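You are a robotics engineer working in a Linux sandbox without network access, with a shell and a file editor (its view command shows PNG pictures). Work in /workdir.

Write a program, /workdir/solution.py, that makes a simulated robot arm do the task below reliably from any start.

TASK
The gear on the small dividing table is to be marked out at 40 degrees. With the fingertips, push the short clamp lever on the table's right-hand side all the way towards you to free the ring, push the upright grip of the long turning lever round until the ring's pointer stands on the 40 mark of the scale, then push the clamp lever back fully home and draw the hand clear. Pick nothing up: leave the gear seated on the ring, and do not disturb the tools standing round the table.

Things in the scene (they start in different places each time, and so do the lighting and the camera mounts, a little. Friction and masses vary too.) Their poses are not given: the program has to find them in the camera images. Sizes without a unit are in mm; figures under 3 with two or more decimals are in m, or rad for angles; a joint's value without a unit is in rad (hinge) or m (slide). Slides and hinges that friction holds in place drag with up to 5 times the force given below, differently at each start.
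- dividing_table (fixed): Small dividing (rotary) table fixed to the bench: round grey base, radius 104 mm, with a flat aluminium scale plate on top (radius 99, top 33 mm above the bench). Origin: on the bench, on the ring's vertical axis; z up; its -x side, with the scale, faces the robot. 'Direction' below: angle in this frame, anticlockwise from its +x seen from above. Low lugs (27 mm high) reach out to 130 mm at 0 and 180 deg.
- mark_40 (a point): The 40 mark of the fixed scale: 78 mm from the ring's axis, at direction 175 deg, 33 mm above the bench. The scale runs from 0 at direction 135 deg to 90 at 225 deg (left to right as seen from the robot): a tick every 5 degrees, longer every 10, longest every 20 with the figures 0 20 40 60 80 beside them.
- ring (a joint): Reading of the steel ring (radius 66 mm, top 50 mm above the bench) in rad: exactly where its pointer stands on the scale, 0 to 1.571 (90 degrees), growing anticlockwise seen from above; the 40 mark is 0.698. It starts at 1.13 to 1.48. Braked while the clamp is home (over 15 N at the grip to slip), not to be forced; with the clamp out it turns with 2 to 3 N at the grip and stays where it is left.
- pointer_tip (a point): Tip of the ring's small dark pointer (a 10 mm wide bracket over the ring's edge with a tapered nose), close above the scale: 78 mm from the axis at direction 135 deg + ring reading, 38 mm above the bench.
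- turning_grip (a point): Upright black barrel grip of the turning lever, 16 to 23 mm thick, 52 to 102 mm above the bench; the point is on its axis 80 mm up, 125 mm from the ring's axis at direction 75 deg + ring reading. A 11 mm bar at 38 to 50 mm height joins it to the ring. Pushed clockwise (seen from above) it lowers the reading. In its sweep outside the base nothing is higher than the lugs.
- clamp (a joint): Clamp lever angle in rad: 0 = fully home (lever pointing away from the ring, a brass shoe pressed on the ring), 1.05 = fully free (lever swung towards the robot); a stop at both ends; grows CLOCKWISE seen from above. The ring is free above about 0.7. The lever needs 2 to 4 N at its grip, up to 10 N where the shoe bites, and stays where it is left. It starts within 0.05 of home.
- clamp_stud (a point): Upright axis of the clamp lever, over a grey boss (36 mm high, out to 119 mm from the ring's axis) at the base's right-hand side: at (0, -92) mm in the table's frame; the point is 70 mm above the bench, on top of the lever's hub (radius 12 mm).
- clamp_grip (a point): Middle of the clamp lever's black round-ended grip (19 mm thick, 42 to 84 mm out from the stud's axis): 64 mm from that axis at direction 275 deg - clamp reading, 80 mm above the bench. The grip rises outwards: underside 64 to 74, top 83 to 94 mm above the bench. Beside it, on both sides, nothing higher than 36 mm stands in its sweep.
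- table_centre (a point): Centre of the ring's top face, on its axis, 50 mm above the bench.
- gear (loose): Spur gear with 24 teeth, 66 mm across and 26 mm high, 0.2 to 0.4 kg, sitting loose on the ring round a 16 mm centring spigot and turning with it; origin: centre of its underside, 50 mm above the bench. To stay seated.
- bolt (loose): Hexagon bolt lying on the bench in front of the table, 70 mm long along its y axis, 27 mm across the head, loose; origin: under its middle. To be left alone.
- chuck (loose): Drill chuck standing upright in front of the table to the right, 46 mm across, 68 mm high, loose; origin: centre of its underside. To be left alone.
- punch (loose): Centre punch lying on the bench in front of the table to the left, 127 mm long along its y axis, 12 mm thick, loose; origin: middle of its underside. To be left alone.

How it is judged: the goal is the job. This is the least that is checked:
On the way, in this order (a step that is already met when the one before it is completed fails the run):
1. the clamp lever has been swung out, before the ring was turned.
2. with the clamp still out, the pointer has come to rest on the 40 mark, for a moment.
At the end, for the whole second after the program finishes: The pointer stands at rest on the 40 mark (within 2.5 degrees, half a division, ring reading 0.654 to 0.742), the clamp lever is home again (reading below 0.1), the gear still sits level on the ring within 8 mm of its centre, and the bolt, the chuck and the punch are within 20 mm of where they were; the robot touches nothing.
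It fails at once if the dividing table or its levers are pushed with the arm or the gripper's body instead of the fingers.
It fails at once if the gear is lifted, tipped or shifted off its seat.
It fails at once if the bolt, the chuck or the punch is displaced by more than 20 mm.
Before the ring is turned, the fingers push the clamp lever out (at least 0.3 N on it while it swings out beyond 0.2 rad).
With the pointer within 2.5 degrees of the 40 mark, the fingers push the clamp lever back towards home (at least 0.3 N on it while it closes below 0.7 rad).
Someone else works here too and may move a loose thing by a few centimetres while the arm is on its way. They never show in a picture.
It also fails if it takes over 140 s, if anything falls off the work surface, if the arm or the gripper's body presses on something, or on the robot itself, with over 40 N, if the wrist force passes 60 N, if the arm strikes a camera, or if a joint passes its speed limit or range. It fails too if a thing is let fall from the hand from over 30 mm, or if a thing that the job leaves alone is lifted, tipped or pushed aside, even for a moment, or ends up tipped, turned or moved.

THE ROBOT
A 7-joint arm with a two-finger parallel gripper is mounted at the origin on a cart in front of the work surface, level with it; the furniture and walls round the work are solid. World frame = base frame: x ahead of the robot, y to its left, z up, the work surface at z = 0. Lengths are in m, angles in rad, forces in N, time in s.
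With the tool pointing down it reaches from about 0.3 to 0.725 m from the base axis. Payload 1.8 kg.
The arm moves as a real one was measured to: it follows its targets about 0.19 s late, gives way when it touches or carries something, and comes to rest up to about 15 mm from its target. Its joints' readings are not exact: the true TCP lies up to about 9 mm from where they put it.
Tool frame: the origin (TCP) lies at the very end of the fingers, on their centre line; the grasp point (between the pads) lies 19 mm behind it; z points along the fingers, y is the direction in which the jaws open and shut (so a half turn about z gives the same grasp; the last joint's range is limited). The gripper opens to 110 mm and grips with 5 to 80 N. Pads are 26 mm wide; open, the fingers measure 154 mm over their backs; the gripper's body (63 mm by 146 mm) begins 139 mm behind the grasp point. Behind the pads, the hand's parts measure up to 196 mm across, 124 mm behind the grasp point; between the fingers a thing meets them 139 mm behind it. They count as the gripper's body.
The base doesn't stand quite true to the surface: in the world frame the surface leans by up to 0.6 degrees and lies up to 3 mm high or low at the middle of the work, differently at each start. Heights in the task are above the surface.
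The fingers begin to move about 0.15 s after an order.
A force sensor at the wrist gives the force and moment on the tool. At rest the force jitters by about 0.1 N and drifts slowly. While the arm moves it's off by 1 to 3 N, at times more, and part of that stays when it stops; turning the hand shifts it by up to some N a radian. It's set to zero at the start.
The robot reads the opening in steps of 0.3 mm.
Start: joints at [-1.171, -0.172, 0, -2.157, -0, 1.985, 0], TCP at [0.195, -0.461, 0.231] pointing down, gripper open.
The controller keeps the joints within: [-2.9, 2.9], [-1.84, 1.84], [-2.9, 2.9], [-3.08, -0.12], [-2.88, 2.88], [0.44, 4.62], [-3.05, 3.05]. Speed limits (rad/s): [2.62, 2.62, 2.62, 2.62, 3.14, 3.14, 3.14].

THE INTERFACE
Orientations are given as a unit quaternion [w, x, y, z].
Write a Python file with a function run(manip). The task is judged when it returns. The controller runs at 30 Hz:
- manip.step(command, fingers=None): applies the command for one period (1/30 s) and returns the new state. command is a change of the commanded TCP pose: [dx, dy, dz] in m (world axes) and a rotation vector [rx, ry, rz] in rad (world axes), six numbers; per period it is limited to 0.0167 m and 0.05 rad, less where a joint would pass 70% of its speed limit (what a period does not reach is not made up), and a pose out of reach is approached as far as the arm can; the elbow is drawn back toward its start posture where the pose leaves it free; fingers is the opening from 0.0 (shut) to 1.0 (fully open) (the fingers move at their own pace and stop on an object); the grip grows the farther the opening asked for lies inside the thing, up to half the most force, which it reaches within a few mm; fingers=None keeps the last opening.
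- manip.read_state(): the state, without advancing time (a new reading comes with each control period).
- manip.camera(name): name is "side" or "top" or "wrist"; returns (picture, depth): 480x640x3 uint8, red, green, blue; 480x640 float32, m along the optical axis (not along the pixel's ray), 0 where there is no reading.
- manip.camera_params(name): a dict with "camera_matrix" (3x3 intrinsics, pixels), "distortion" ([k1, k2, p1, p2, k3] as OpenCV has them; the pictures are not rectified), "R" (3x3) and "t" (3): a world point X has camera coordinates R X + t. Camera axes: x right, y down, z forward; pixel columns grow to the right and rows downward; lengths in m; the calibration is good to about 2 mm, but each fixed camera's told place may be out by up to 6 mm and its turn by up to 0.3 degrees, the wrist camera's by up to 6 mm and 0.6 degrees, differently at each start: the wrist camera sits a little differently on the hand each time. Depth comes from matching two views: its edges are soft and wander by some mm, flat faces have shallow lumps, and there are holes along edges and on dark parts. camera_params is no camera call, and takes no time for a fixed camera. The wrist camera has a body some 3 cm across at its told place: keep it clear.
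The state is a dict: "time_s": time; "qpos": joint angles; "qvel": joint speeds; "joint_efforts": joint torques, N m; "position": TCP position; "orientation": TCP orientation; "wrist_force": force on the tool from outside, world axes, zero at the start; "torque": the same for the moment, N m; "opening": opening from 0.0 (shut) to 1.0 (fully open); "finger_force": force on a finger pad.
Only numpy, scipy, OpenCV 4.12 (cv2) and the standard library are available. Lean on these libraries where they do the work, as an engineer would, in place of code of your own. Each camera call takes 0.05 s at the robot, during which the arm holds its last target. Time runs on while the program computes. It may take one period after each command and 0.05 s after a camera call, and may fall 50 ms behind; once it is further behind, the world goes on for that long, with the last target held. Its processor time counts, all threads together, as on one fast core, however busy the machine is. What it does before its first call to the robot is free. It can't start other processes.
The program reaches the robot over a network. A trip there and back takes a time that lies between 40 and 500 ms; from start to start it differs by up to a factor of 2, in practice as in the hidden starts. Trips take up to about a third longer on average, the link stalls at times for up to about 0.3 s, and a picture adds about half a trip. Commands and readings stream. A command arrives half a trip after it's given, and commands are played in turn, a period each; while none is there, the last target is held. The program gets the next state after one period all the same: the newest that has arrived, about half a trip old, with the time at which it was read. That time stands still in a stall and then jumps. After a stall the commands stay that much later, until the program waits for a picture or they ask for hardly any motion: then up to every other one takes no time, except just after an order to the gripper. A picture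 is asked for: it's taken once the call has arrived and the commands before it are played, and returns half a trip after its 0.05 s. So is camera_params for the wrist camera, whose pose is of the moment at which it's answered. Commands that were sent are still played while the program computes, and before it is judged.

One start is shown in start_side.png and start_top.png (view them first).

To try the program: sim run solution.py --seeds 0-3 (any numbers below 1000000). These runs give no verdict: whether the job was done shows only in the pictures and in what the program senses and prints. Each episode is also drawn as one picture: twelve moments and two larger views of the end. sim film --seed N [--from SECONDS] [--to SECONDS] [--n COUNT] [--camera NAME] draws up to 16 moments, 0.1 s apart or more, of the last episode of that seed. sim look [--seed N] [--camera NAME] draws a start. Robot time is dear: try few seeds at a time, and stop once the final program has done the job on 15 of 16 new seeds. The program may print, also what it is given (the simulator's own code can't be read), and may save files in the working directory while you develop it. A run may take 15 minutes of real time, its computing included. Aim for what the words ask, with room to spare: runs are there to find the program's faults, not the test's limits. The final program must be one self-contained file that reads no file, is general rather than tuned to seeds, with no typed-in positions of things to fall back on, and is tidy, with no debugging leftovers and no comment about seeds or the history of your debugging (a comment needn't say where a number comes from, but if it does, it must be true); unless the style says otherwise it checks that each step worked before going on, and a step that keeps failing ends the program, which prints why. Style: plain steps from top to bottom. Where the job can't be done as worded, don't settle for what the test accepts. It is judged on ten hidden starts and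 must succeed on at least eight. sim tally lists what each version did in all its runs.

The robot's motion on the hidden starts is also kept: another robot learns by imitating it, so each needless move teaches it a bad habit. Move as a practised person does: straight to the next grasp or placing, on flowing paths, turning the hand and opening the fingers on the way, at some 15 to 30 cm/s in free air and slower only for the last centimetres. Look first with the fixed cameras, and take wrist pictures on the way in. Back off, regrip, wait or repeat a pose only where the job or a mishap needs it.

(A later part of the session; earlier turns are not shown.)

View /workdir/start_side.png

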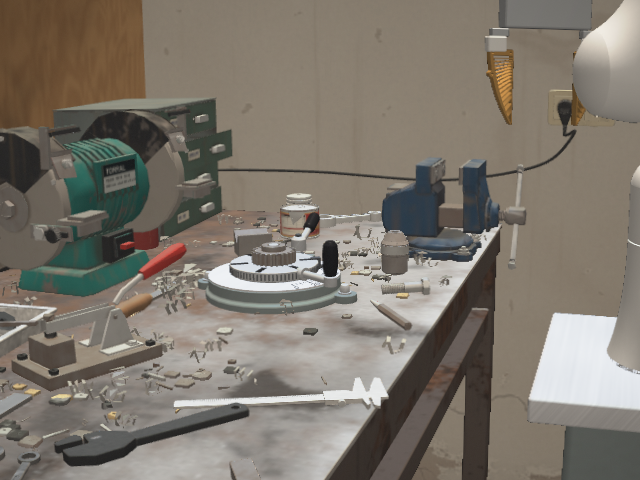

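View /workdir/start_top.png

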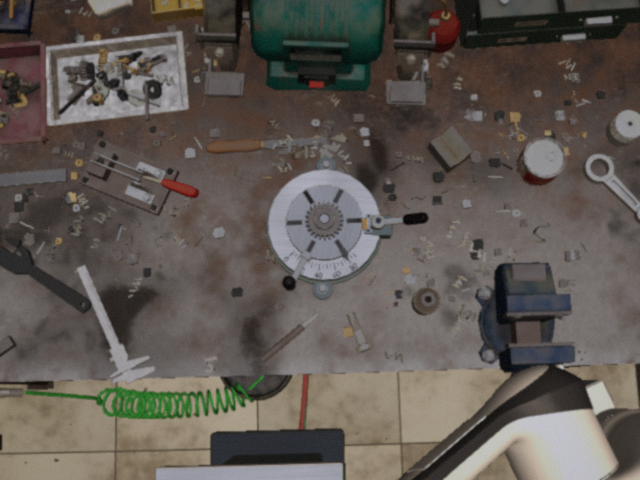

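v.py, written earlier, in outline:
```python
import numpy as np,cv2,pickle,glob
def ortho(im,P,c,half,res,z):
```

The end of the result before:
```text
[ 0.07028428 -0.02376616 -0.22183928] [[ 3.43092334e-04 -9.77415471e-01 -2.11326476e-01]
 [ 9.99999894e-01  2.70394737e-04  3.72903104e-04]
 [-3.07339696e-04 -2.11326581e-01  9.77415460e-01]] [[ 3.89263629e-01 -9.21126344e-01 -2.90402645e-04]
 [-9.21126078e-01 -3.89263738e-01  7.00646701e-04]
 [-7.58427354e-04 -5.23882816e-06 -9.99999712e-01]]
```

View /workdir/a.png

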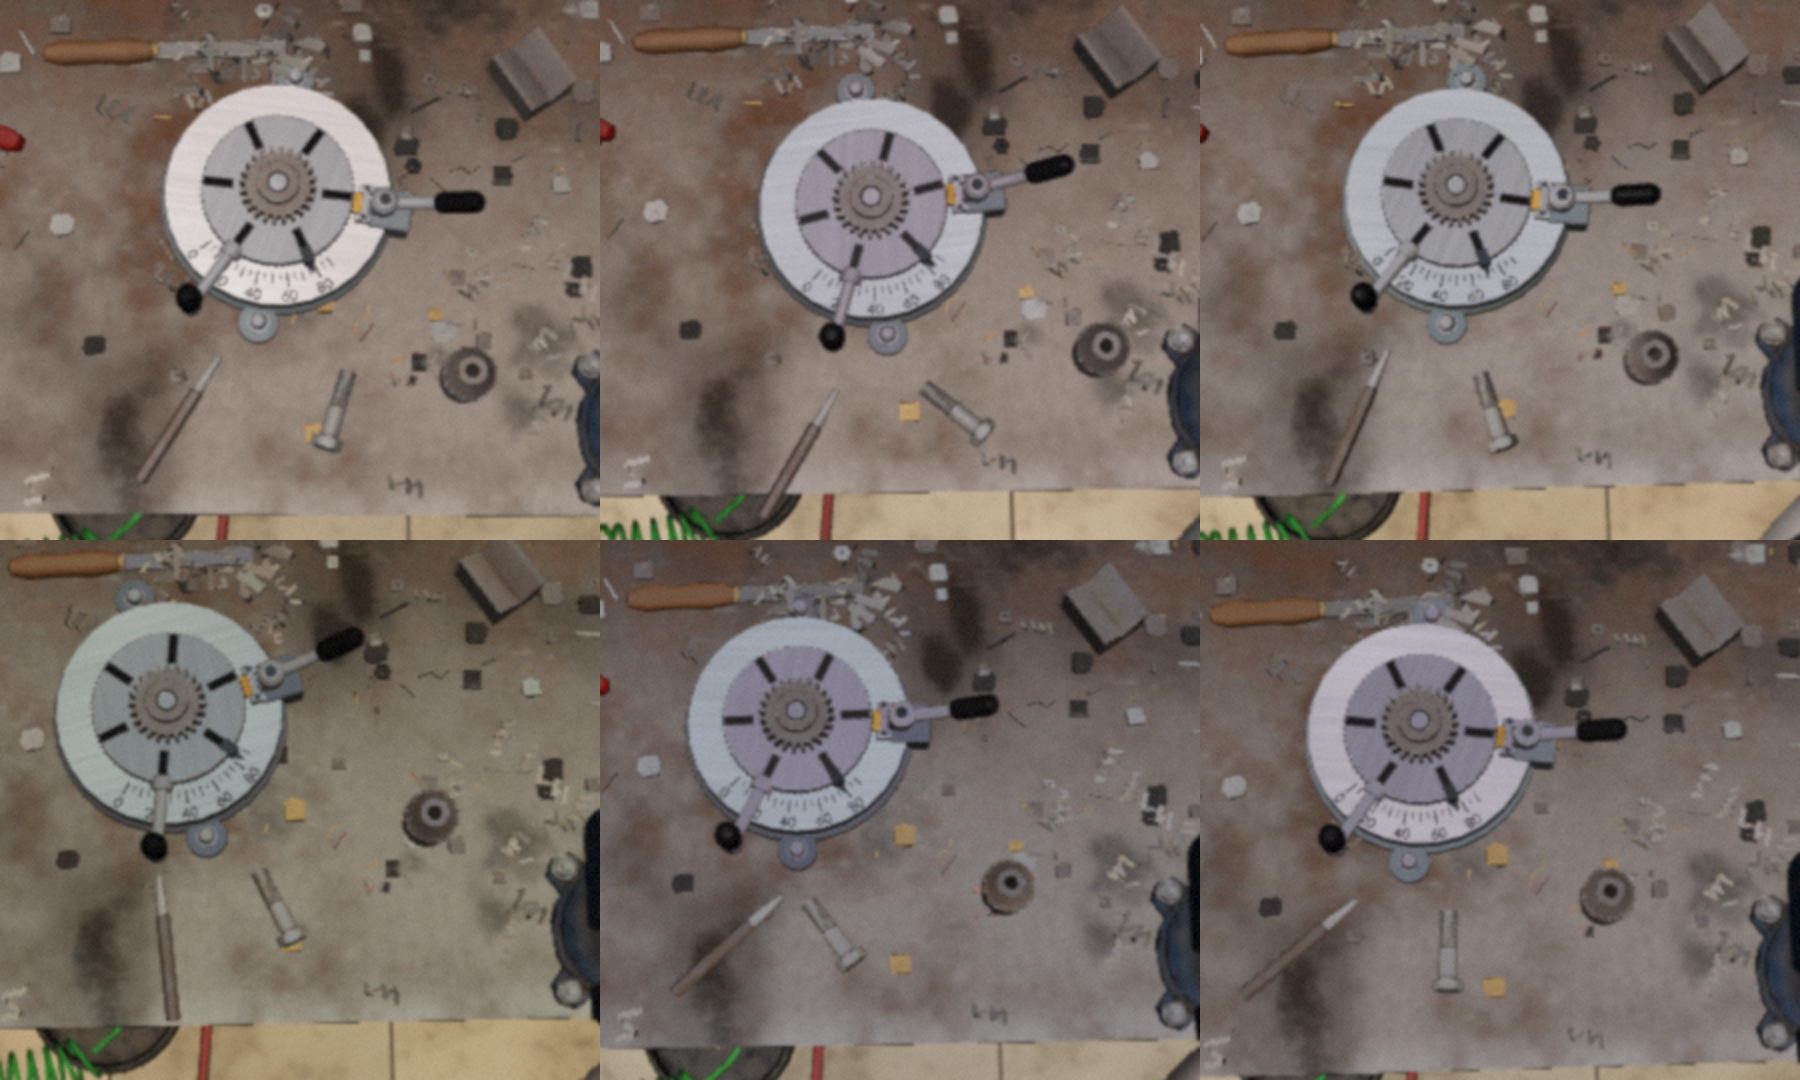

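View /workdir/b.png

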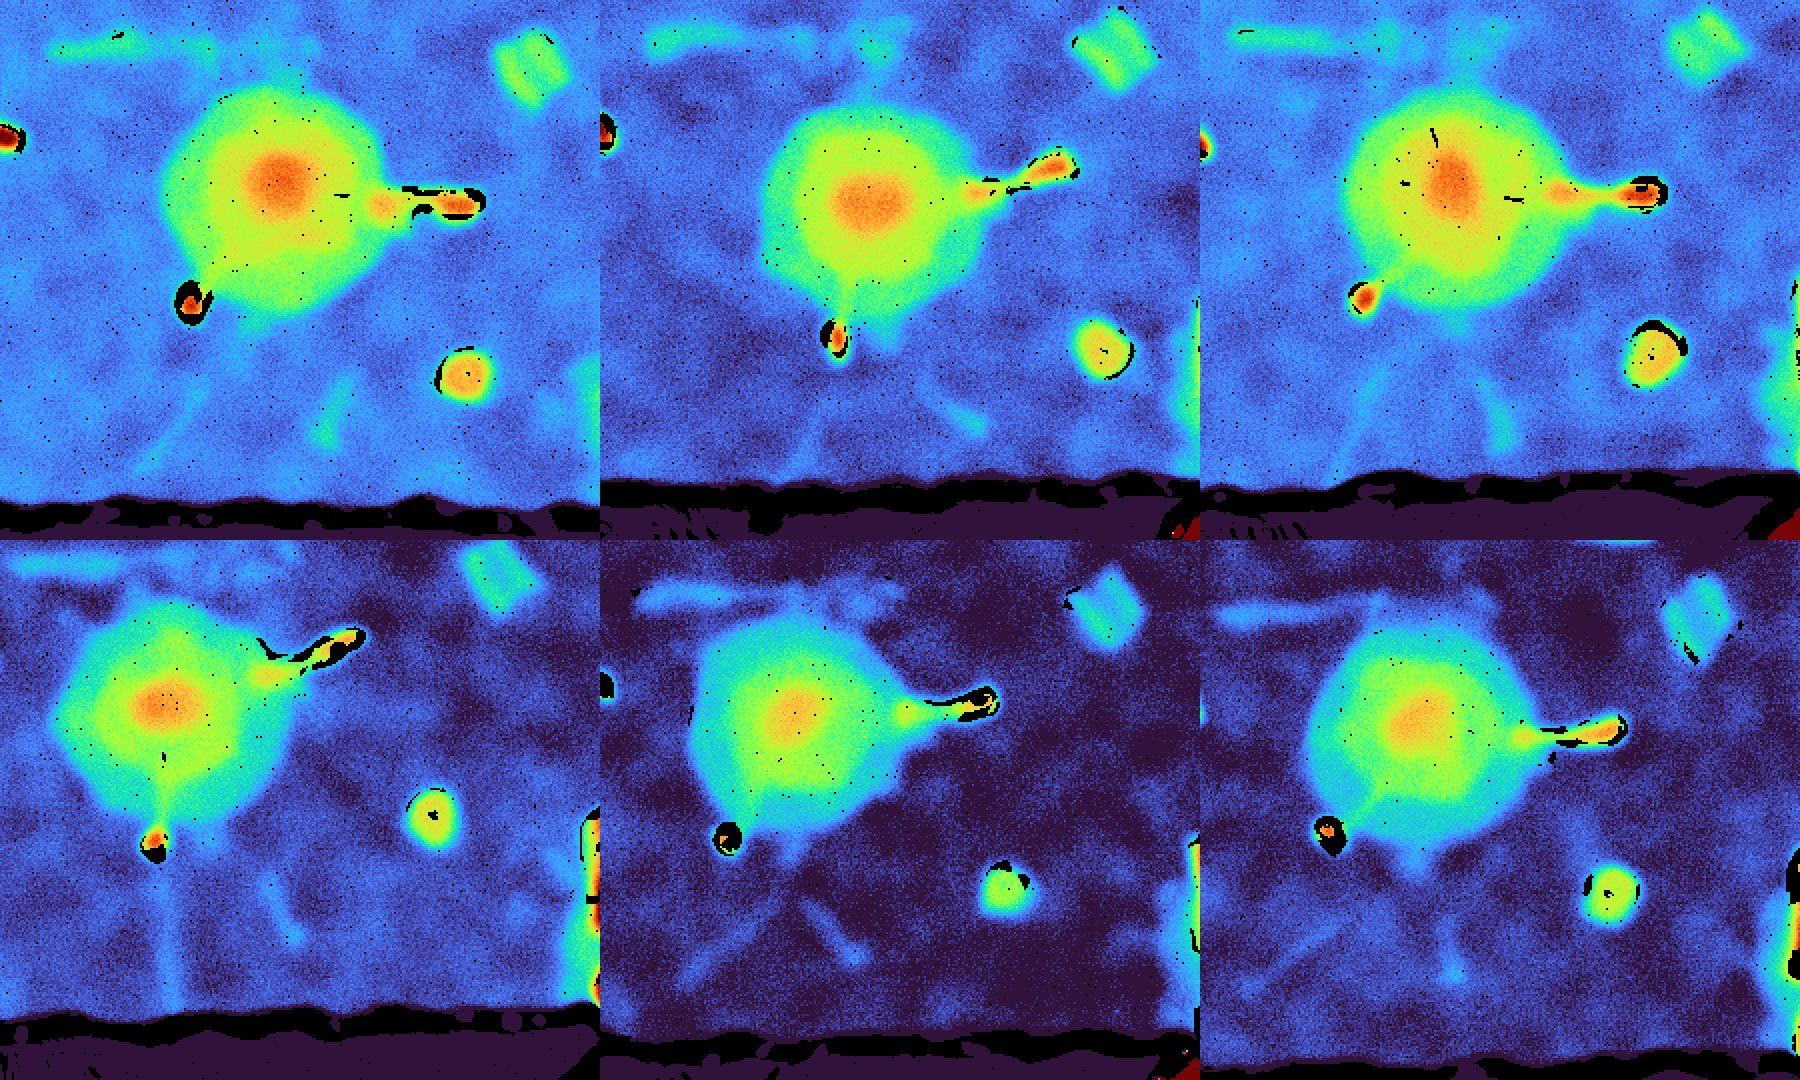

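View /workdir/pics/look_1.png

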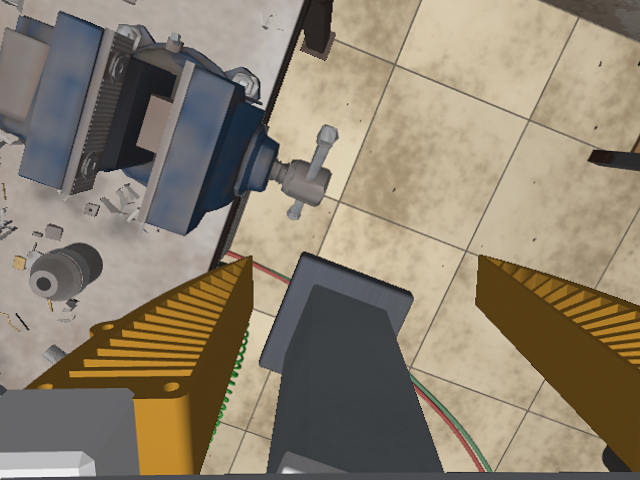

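```bash
cd /workdir; cat > c2.py <<'E'
import numpy as np,cv2,pickle,glob
from v import *
for f in sorted(glob.glob('data/c_*.pk')):
    d=pickle.load(open(f,'rb'))
    im,dep,P=d['top']; X=cloud(dep,P)
    m=(dep>0)&(X[...,2]>.035)&(abs(X[...,0]-.58)<.14)&(abs(X[...,1]+.13)<.14)
    print(np.median(X[m],0))
    if '347439' in f:
        h=ortho(X[...,2].astype('f4'),P,(.55,-.2),.45,.001,0.05)
        cv2.imwrite('a.png',np.hstack([ortho(im,P,(.55,-.2),.45,.001,.05)[...,::-1],cv2.applyColorMap(np.clip(h/.3*255,0,255).astype('u1'),cv2.COLORMAP_TURBO)]))
        m=(dep>0)&(abs(X[...,0]-.42)<.1)&(abs(X[...,1]+.5)<.12); print('vice',np.percentile(X[m][:,2],99.5))
E
python3 c2.py
cat > cap2.py <<'E'
import numpy as np, pickle, time
from scipy.spatial.transform import Rotation as Ro
def run(manip):
    d={'w':[],'log':[]}
    s=manip.read_state()
    d['top']=manip.camera('top')+(manip.camera_params('top'),)
    d['w'].append(manip.camera('wrist')+(manip.camera_params('wrist'),manip.read_state()))
    p=s['position'].copy(); R=Ro.from_quat(np.roll(s['orientation'],-1))
    for g,yaw,T in (((.55,-.2,.2),-25,2.),((.58,-.28,.14),-25,1.),((.45,-.05,.14),-55,1.6)):
        Rg=Ro.from_euler('xz',[180,yaw],degrees=True); rv=(Rg*R.inv()).as_rotvec(); dp=np.array(g)-p
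        n=int(T*30);u=np.linspace(0,1,n+1);u=np.diff(u**3*(10-15*u+6*u*u))
        for k in list(u)+[0]*25:
            p=p+k*dp
            s=manip.step(np.r_[k*dp,k*rv],0.); d['log'].append(np.r_[s['time_s'],p,s['position'],s['wrist_force']])
        R=Rg
        d['w'].append(manip.camera('wrist')+(manip.camera_params('wrist'),manip.read_state()))
        print(g,s['position']-p,(Ro.from_quat(np.roll(s['orientation'],-1))*R.inv()).as_rotvec(),s['wrist_force'],s['opening'])
    d['top2']=manip.camera('top')
    pickle.dump(d,open('/workdir/data/d_%d.pk'%int(time.time()*1000),'wb'))
E
sim run cap2.py --seeds 0-3
```

View /workdir/a.png

```text
[ 0.56778534 -0.14476563  0.05144468]
vice 0.1694107075715259
[ 0.54273442 -0.15195813  0.05107077]
[ 0.55164494 -0.13941165  0.05229481]
[ 0.56634938 -0.07528267  0.04707793]
[ 0.58126173 -0.09738489  0.04483745]
[ 0.5817968  -0.12186805  0.04540881]
seed 0: ran (13.24 s)
  peaks (forces smoothed over 0.04 s; joint_speed as a share of its limit): {'wrist_N': 1.43, 'joint_speed': 0.31}
  printed:
    (0.55, -0.2, 0.2) [-0.0023035   0.00333101 -0.0026532 ] [ 0.00960786 -0.00698984 -0.00055689] [-0.69822981 -0.12350449 -0.02075887] 0.005013574660633484
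    (0.58, -0.28, 0.14) [-0.00444234  0.00553221 -0.00201066] [ 0.01357458  0.0047213  -0.01554852] [-0.80666151  0.07810324  0.02041061] 0.005013574660633484
    (0.45, -0.05, 0.14) [-0.00300449 -0.00367042 -0.00195401] [-0.00820727  0.02541728  0.01310945] [-0.37717739 -0.00813957  0.15342097] 0.005013574660633484
seed 1: ran (16.3 s)
  peaks (forces smoothed over 0.04 s; joint_speed as a share of its limit): {'wrist_N': 1.29, 'joint_speed': 0.29}
  printed:
    (0.55, -0.2, 0.2) [-0.00249116  0.00571561 -0.0033094 ] [ 0.01225796 -0.00609772  0.00259188] [0.54484782 0.75113972 0.15567851] 0.005013574660633484
    (0.58, -0.28, 0.14) [-0.00767488  0.00632737 -0.00345377] [ 0.01741877  0.00933393 -0.0171556 ] [ 0.10923577  0.3624527  -0.28080554] 0.005013574660633484
    (0.45, -0.05, 0.14) [-0.003072   -0.00330797 -0.00143723] [-0.00924853  0.02626111  0.01713391] [0.08226023 0.11758107 0.1683505 ] 0.005013574660633484
seed 2: ran (13.45 s)
  peaks (forces smoothed over 0.04 s; joint_speed as a share of its limit): {'wrist_N': 1.3, 'joint_speed': 0.32}
  printed:
    (0.55, -0.2, 0.2) [-0.0023522   0.00330691 -0.00264385] [ 0.00950247 -0.00680616 -0.0007436 ] [ 0.23402495 -0.08345227  0.02989094] 0.005013574660633484
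    (0.58, -0.28, 0.14) [-0.00424653  0.00554061 -0.00216027] [ 0.01373132  0.0044987  -0.01551107] [0.14730459 0.09202937 0.24443864] 0.005013574660633484
    (0.45, -0.05, 0.14) [-0.00304648 -0.00366486 -0.00192528] [-0.00851883  0.0253714   0.01315814] [ 0.24824613 -0.21198061 -0.14495864] 0.005013574660633484
seed 3: ran (14.47 s)
  peaks (forces smoothed over 0.04 s; joint_speed as a share of its limit): {'wrist_N': 2.22, 'joint_speed': 0.31}
  printed:
    (0.55, -0.2, 0.2) [-0.00241539  0.00402448 -0.00271117] [ 0.01048817 -0.00700305  0.00073791] [-0.60871961 -0.14864094  0.00930678] 0.005013574660633484
    (0.58, -0.28, 0.14) [-0.00524235  0.00555804 -0.00300992] [ 0.01552874  0.00570901 -0.01623233] [-0.17799104 -0.05883901 -0.54509536] 0.005013574660633484
    (0.45, -0.05, 0.14) [-0.00308526 -0.00368018 -0.00194546] [-0.00868465  0.0255705   0.01362967] [-0.11864135 -0.13746262 -0.24141082] 0.005013574660633484
seed 0 drawn, picture: /workdir/pics/film_10_0.png
seed 1 drawn, picture: /workdir/pics/film_10_1.png
seed 2 drawn, picture: /workdir/pics/film_10_2.png
seed 3 drawn, picture: /workdir/pics/film_10_3.png
4 run
```

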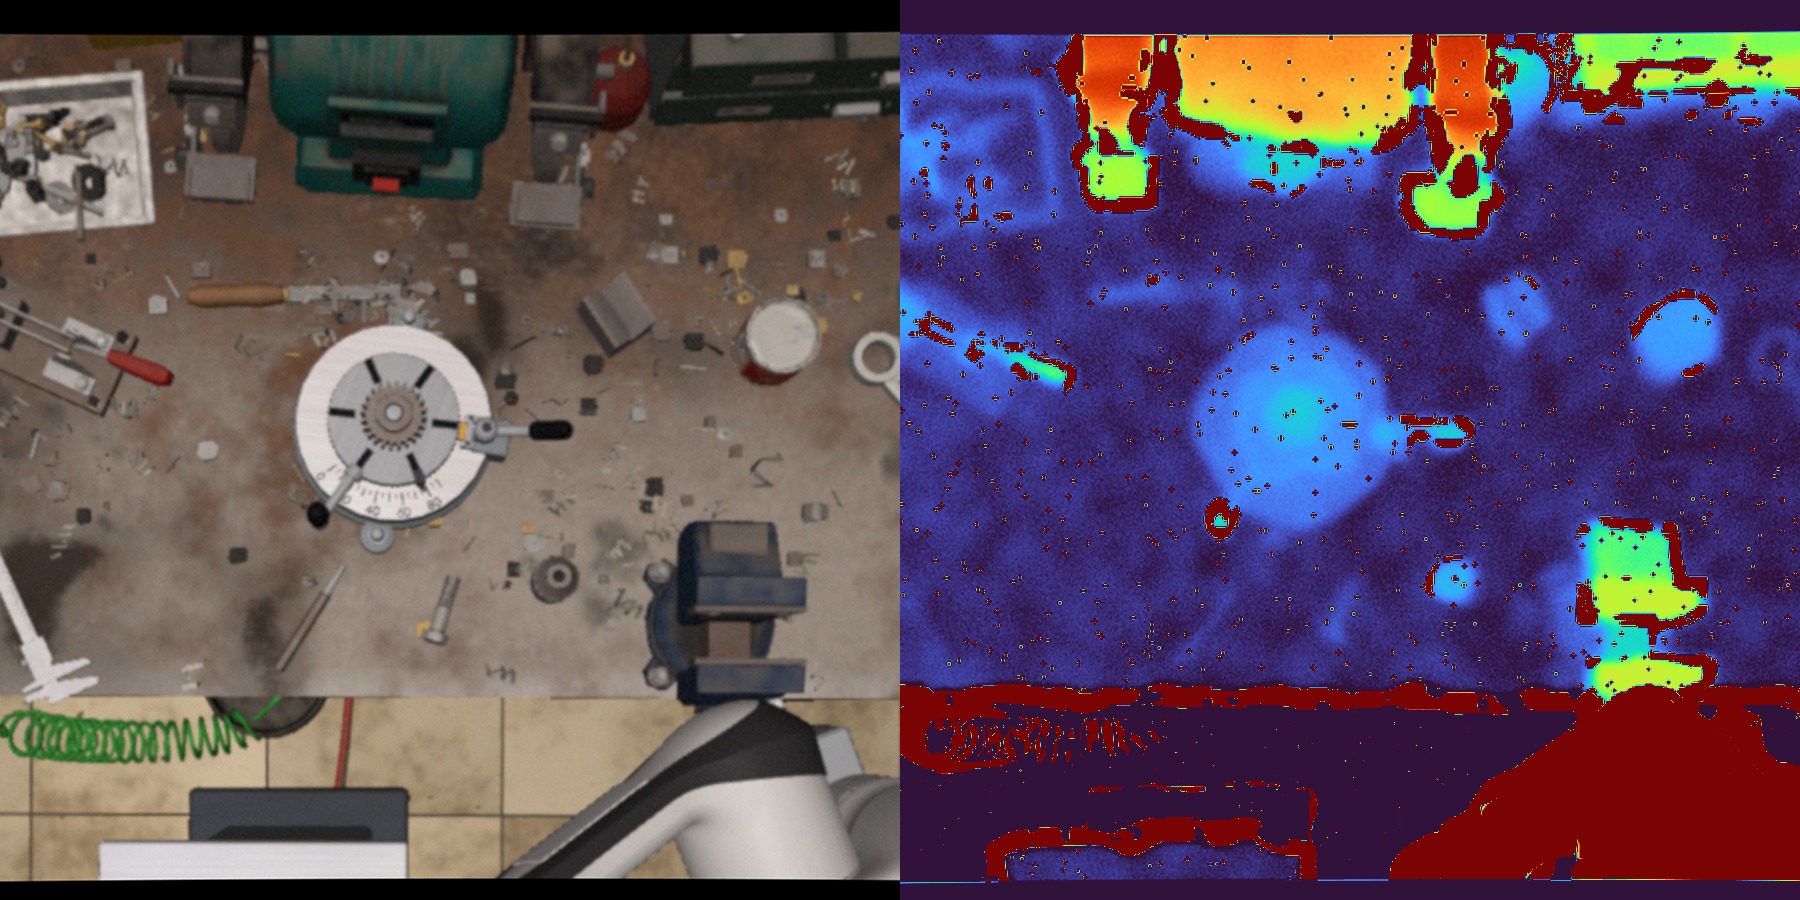

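```bash
cd /workdir; cat > c3.py <<'E'
import numpy as np,cv2,pickle,glob
D=[pickle.load(open(f,'rb')) for f in sorted(glob.glob('data/d_*.pk'))]
cv2.imwrite('a.png',np.vstack([np.hstack([w[0][...,::-1] for w in d['w'][1:]]) for d in D]))
d=D[0]
cv2.imwrite('b.png',np.vstack([np.hstack([cv2.applyColorMap(np.clip((w[1]-.1)/.35*255,0,255).astype('u1'),cv2.COLORMAP_TURBO) for w in d['w'][1:]]),np.hstack([d['top2'][0][...,::-1],cv2.resize(d['w'][1][0][220:340,290:450,::-1],None,fx=4,fy=4),cv2.resize(D[1]['w'][3][0][220:340,290:450,::-1],None,fx=4,fy=4)])]))
np.set_printoptions(precision=4,suppress=True,linewidth=150)
print(np.array(d['log'])[::5])
E
python3 c3.py
```

View /workdir/a.png

View /workdir/b.png

View /workdir/pics/film_10_0.png

```text
[[ 1.275   0.1944 -0.4601  0.2307  0.1944 -0.4601  0.2307  0.0194 -0.0876  0.0098]
 [ 1.4917  0.1975 -0.4579  0.2304  0.1944 -0.4601  0.2307  0.0037 -0.0783 -0.0643]
 [ 1.6417  0.2108 -0.4482  0.2293  0.1944 -0.4601  0.2307  0.0778 -0.1374  0.0217]
 [ 1.7917  0.2378 -0.4284  0.2269  0.1944 -0.4601  0.2307  0.0112  0.0541 -0.0702]
 [ 1.9583  0.2781 -0.3989  0.2235  0.1952 -0.4597  0.2305 -0.2743 -0.546  -0.0464]
 [ 2.125   0.3283 -0.3622  0.2191  0.204  -0.4542  0.2289 -1.8116 -0.3997  0.146 ]
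 [ 2.2833  0.3833 -0.3219  0.2144  0.2257 -0.44    0.2253 -0.458   0.1053  0.386 ]
 [ 2.5     0.4371 -0.2826  0.2097  0.2765 -0.4027  0.2205  0.5472  0.559  -0.7367]
 [ 2.625   0.4839 -0.2483  0.2057  0.3042 -0.3808  0.2189 -0.5756 -0.8025 -0.1265]
 [ 2.8333  0.5192 -0.2226  0.2027  0.3589 -0.3361  0.2166 -0.544   0.4628  0.2223]
 [ 2.975   0.5405 -0.2069  0.2008  0.4022 -0.2979  0.2129  0.1509  0.0342  0.1128]
 [ 3.1167  0.549  -0.2007  0.2001  0.4451 -0.2609  0.2093  0.4996  0.9152 -0.5823]
 [ 3.3167  0.55   -0.2     0.2     0.4948 -0.2221  0.2045  0.9628 -1.0002 -0.1266]
 [ 3.475   0.55   -0.2     0.2     0.5225 -0.2049  0.2007 -0.0479  0.6995 -0.6017]
 [ 3.65    0.55   -0.2     0.2     0.5407 -0.1954  0.1975 -0.5053  0.2554 -0.6605]
 [ 3.7667  0.55   -0.2     0.2     0.546  -0.1935  0.1966 -0.2973  0.1454 -0.1709]
 [ 3.95    0.55   -0.2     0.2     0.5476 -0.1952  0.197  -0.8224  0.0978 -0.1443]
 [ 5.075   0.55   -0.2     0.2     0.5477 -0.1975  0.197  -0.7667  0.0128 -0.1695]
 [ 5.2167  0.5517 -0.2046  0.1965  0.5476 -0.1975  0.197  -0.8012  0.0154 -0.0342]
 [ 5.3833  0.5578 -0.2209  0.1843  0.5476 -0.1975  0.197  -0.7252  0.1133 -0.0378]
 [ 5.525   0.5669 -0.245   0.1663  0.5476 -0.1976  0.197  -0.7859  0.0026  0.0122]
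 [ 5.7417  0.5751 -0.267   0.1498  0.547  -0.2011  0.1953 -0.476   0.2388  0.8702]
 [ 5.8917  0.5794 -0.2785  0.1412  0.5477 -0.2103  0.1889 -0.9837  0.0588  1.2342]
 [ 6.075   0.58   -0.28    0.14    0.5544 -0.234   0.1718 -0.8762  0.9185  0.6692]
 [ 6.2333  0.58   -0.28    0.14    0.5622 -0.2556  0.153  -1.3873 -1.2439 -0.214 ]
 [ 6.4083  0.58   -0.28    0.14    0.5689 -0.2696  0.1384 -0.6102 -0.6983 -0.7427]
 [ 6.5667  0.58   -0.28    0.14    0.5725 -0.2735  0.1353 -0.9757 -0.5892 -0.5529]
 [ 6.7333  0.58   -0.28    0.14    0.5748 -0.2742  0.1373 -0.7015 -0.0402  0.1067]
 [ 7.8333  0.58   -0.28    0.14    0.5748 -0.2759  0.1376 -0.7138  0.1025 -0.0663]
 [ 8.025   0.5779 -0.2763  0.14    0.5748 -0.2759  0.1376 -0.5988  0.0078 -0.1335]
 [ 8.2     0.5692 -0.261   0.14    0.5748 -0.2759  0.1376 -0.564   0.0627 -0.196 ]
 [ 8.375   0.5527 -0.2317  0.14    0.5747 -0.276   0.1376 -0.6093 -0.0407 -0.2646]
 [ 8.5333  0.5301 -0.1917  0.14    0.575  -0.2755  0.1376 -0.7552 -0.048  -0.1865]
 [ 8.7083  0.5049 -0.1471  0.14    0.5735 -0.268   0.1355 -0.1493 -1.9743  0.7909]
 [ 8.8583  0.4814 -0.1056  0.14    0.5659 -0.2486  0.1328 -0.717  -1.2252 -1.5179]
 [ 9.025   0.4635 -0.0738  0.14    0.5494 -0.2128  0.1329 -0.0577 -1.1663  1.0051]
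 [ 9.2083  0.4532 -0.0557  0.14    0.5235 -0.1624  0.1356 -1.2672 -1.4768 -1.2815]
 [ 9.3417  0.4501 -0.0502  0.14    0.5028 -0.1272  0.1375  0.144   0.915   0.0445]
 [ 9.5417  0.45   -0.05    0.14    0.475  -0.0862  0.1383 -0.2473  0.6002 -1.274 ]
 [ 9.6917  0.45   -0.05    0.14    0.4593 -0.0648  0.1382 -0.2825  0.6472 -0.1157]
 [ 9.8667  0.45   -0.05    0.14    0.4494 -0.0541  0.1385 -0.8527  0.565  -0.1076]
 [10.0417  0.45   -0.05    0.14    0.447  -0.0533  0.1383 -0.4966  0.0924  0.0279]
 [10.1833  0.45   -0.05    0.14    0.447  -0.0536  0.138  -0.1274  0.1058 -0.0663]]
```

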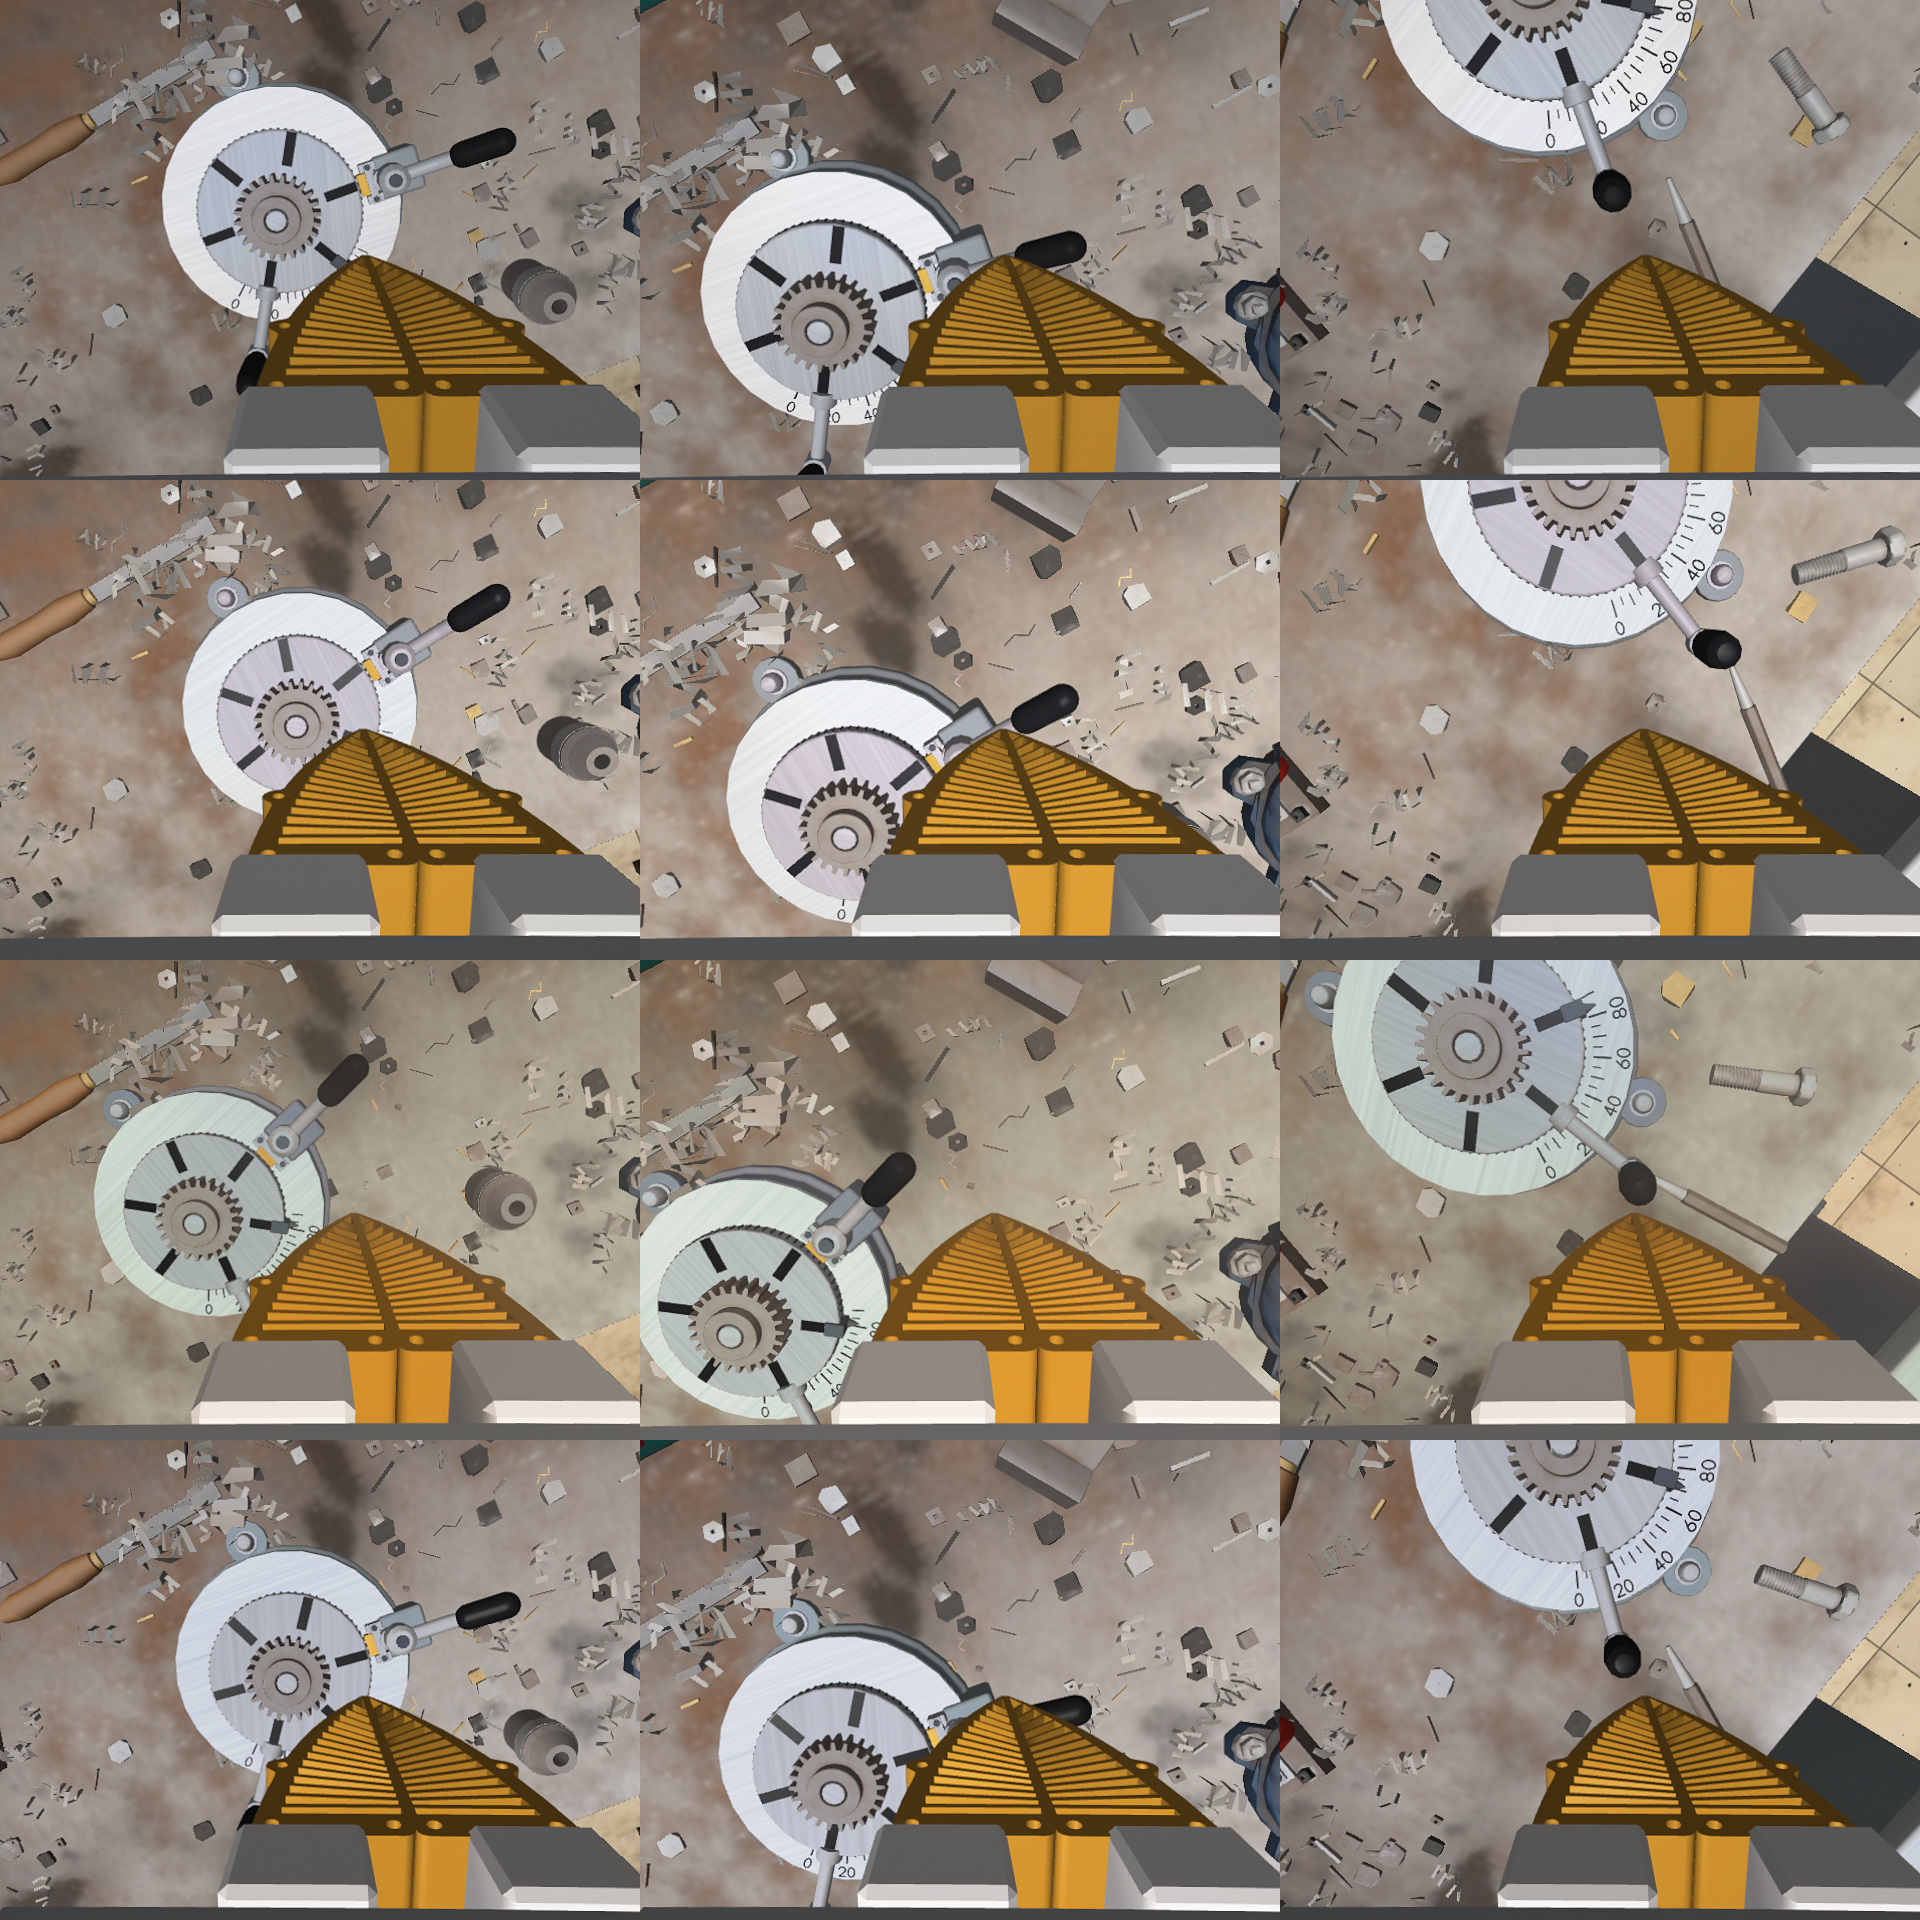

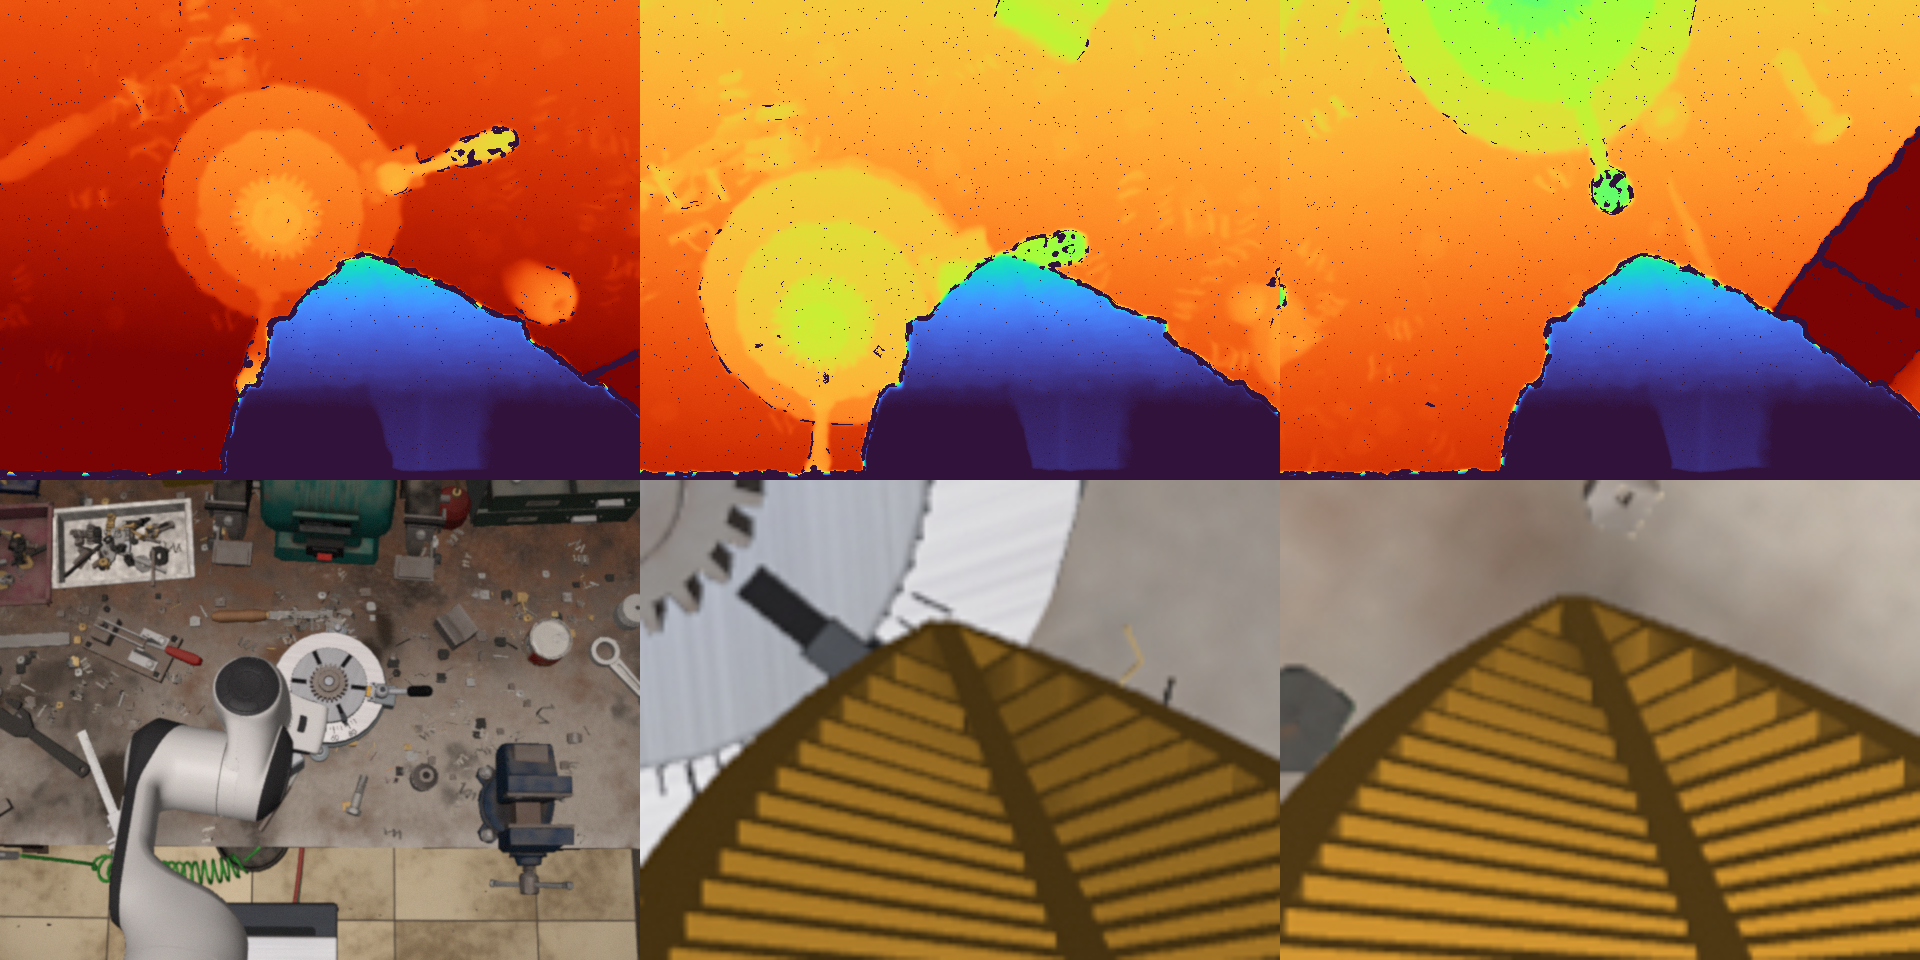

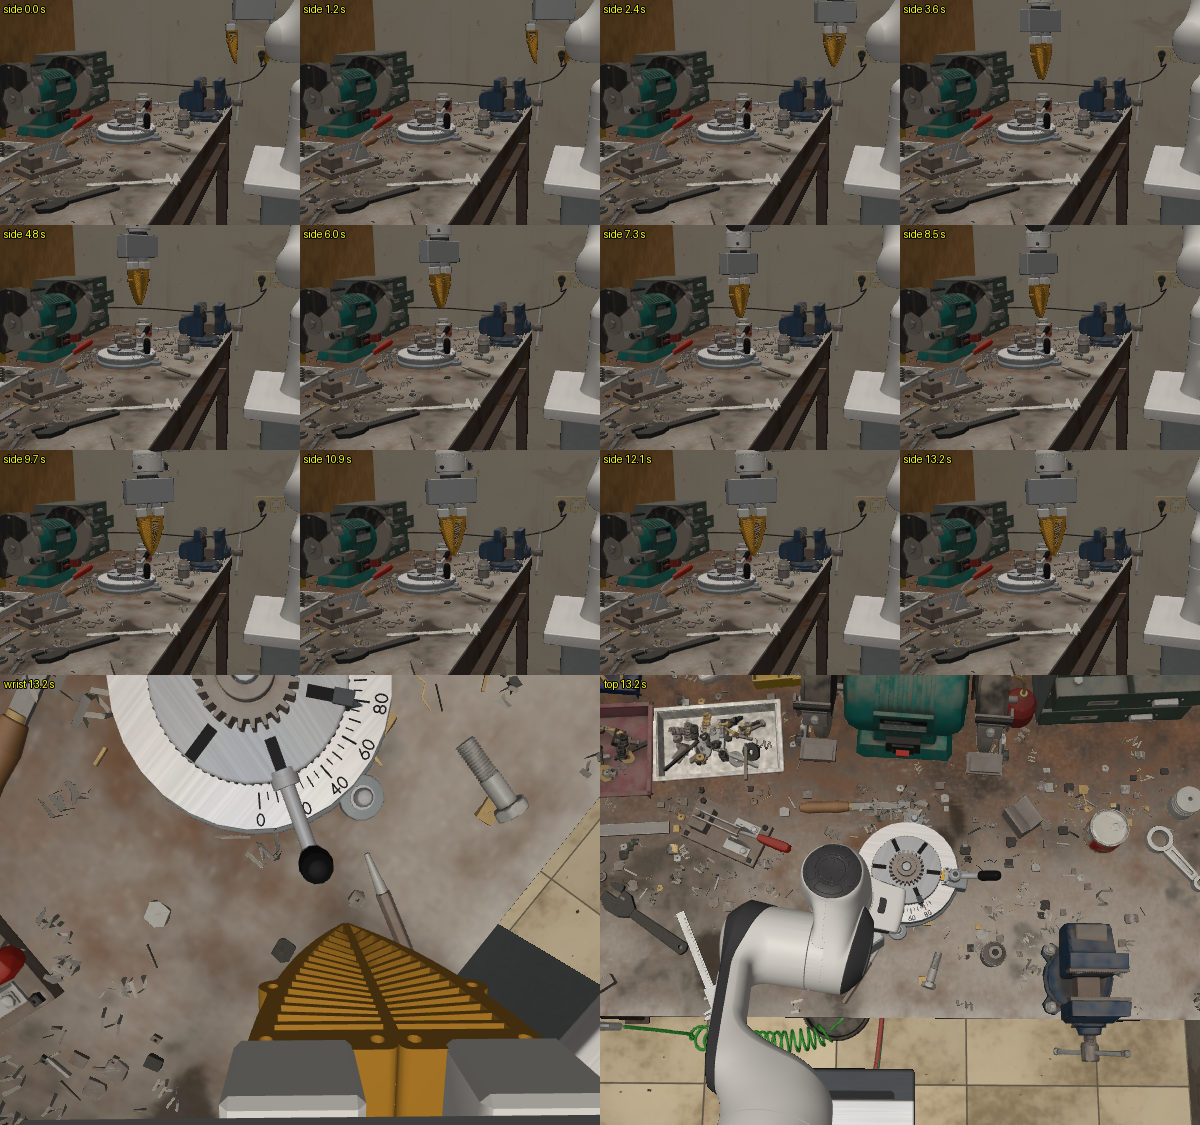

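```bash
cd /workdir; cat > c4.py <<'E'
import numpy as np,cv2,pickle,glob
from v import *
from scipy.spatial.transform import Rotation as Ro
np.set_printoptions(precision=1,suppress=True,linewidth=150)
D=[pickle.load(open(f,'rb')) for f in sorted(glob.glob('data/d_*.pk'))]
C=[pickle.load(open(f,'rb')) for f in sorted(glob.glob('data/c_*.pk'))]
def tool(w,s):
    X=cloud(w[1],w[2]); Rt=Ro.from_quat(np.roll(s['orientation'],-1)).as_matrix()
    hsv=cv2.cvtColor(w[0],cv2.COLOR_RGB2HSV)
    m=(hsv[...,1]>130)&(hsv[...,0]>10)&(hsv[...,0]<30)&(w[1]>0)&(w[1]<.25)
    return (X-s['position'])@Rt*1000,m
for d in D:
    w=d['w'][3];T,m=tool(w,w[3]);p=T[cv2.erode(m.astype('u1'),np.ones((3,3)))>0]
    print('--')
    for z in range(5,-100,-10):
        q=p[abs(p[:,2]-z)<2]
        if len(q)>5:print(z,np.percentile(q[:,0],[50,95]),np.percentile(q[:,1],[1,99]))
    # plate plane by depth
    for w in d['w'][1:]:
        X=cloud(w[1],w[2]);g=w[0].min(-1);m=(g>np.percentile(g,96))&(w[1]>0);print('plate z',np.median(X[m][:,2])*1000)
cv2.imwrite('a.png',np.hstack([C[0]['wrist'][0][...,::-1],cv2.resize(C[0]['side'][0][0:160,430:640,::-1],None,fx=3,fy=3)]))
E
python3 c4.py
```

View /workdir/a.png

```text
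--
-5 [8.3 8.9] [-4.4  6.7]
-15 [9.2 9.9] [-9.7 13.5]
-25 [ 8.9 10.2] [-16.9  19.9]
-35 [9.  9.9] [-17.2  26.8]
-45 [ 9.2 10.1] [-20.9  26.1]
-55 [ 9.3 10.6] [-26.   26.2]
-65 [ 9.2 11. ] [-28.7  34.3]
-75 [ 9.4 10.4] [-31.1  34.7]
-85 [ 9.6 10.4] [-36.9  39.6]
-95 [ 9.5 10.4] [-34.5  37. ]
plate z 39.5827276006466
plate z 39.40486676489846
plate z 41.848533158535886
--
-15 [12.3 13.1] [-5.1  9.8]
-25 [12.4 13.3] [-12.2  14.8]
-35 [12.8 14.1] [-21.   17.6]
-45 [13.  13.7] [-22.6  20.1]
-55 [13.2 14.2] [-25.5  23.1]
-65 [13.2 14.4] [-28.   27.9]
-75 [13.3 14. ] [-30.8  32.6]
-85 [13.3 13.9] [-38.3  38.6]
-95 [13.5 14.2] [-36.7  36.4]
plate z 38.070757342523386
plate z 37.15001883296689
plate z 38.83997001884058
--
-5 [ 9.8 10.4] [-11.6   0.4]
-15 [ 9.8 11.3] [-17.    4.8]
-25 [ 9.5 10.7] [-18.4  16.4]
-35 [ 9.4 11. ] [-27.7  16.7]
-45 [ 9.9 11.3] [-28.4  17.3]
-55 [10.2 11.2] [-30.4  20.9]
-65 [10.5 11.2] [-32.   29.3]
-75 [10.4 11.2] [-36.   34.2]
-85 [10.6 11.2] [-42.3  33.3]
-95 [10.6 11.5] [-40.6  31.4]
plate z 340.9958611093727
plate z 282.34923920693734
plate z 282.3015252572584
--
-5 [8.  9.4] [-4.4  6.5]
-15 [8.4 9.4] [-7.2 19.7]
-25 [7.8 9.1] [-13.   23.1]
-35 [8.2 8.9] [-16.9  23.7]
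-45 [8.3 9.1] [-20.   22.2]
-55 [8.5 9.6] [-23.8  26.6]
-65 [8.8 9.6] [-27.3  29.2]
-75 [8.7 9.6] [-34.8  36.1]
-85 [8.9 9.7] [-37.6  38.7]
-95 [8.6 9.5] [-35.5  35.7]
plate z 36.63323741456457
plate z 34.50615351035598
plate z 38.075161637449774
```

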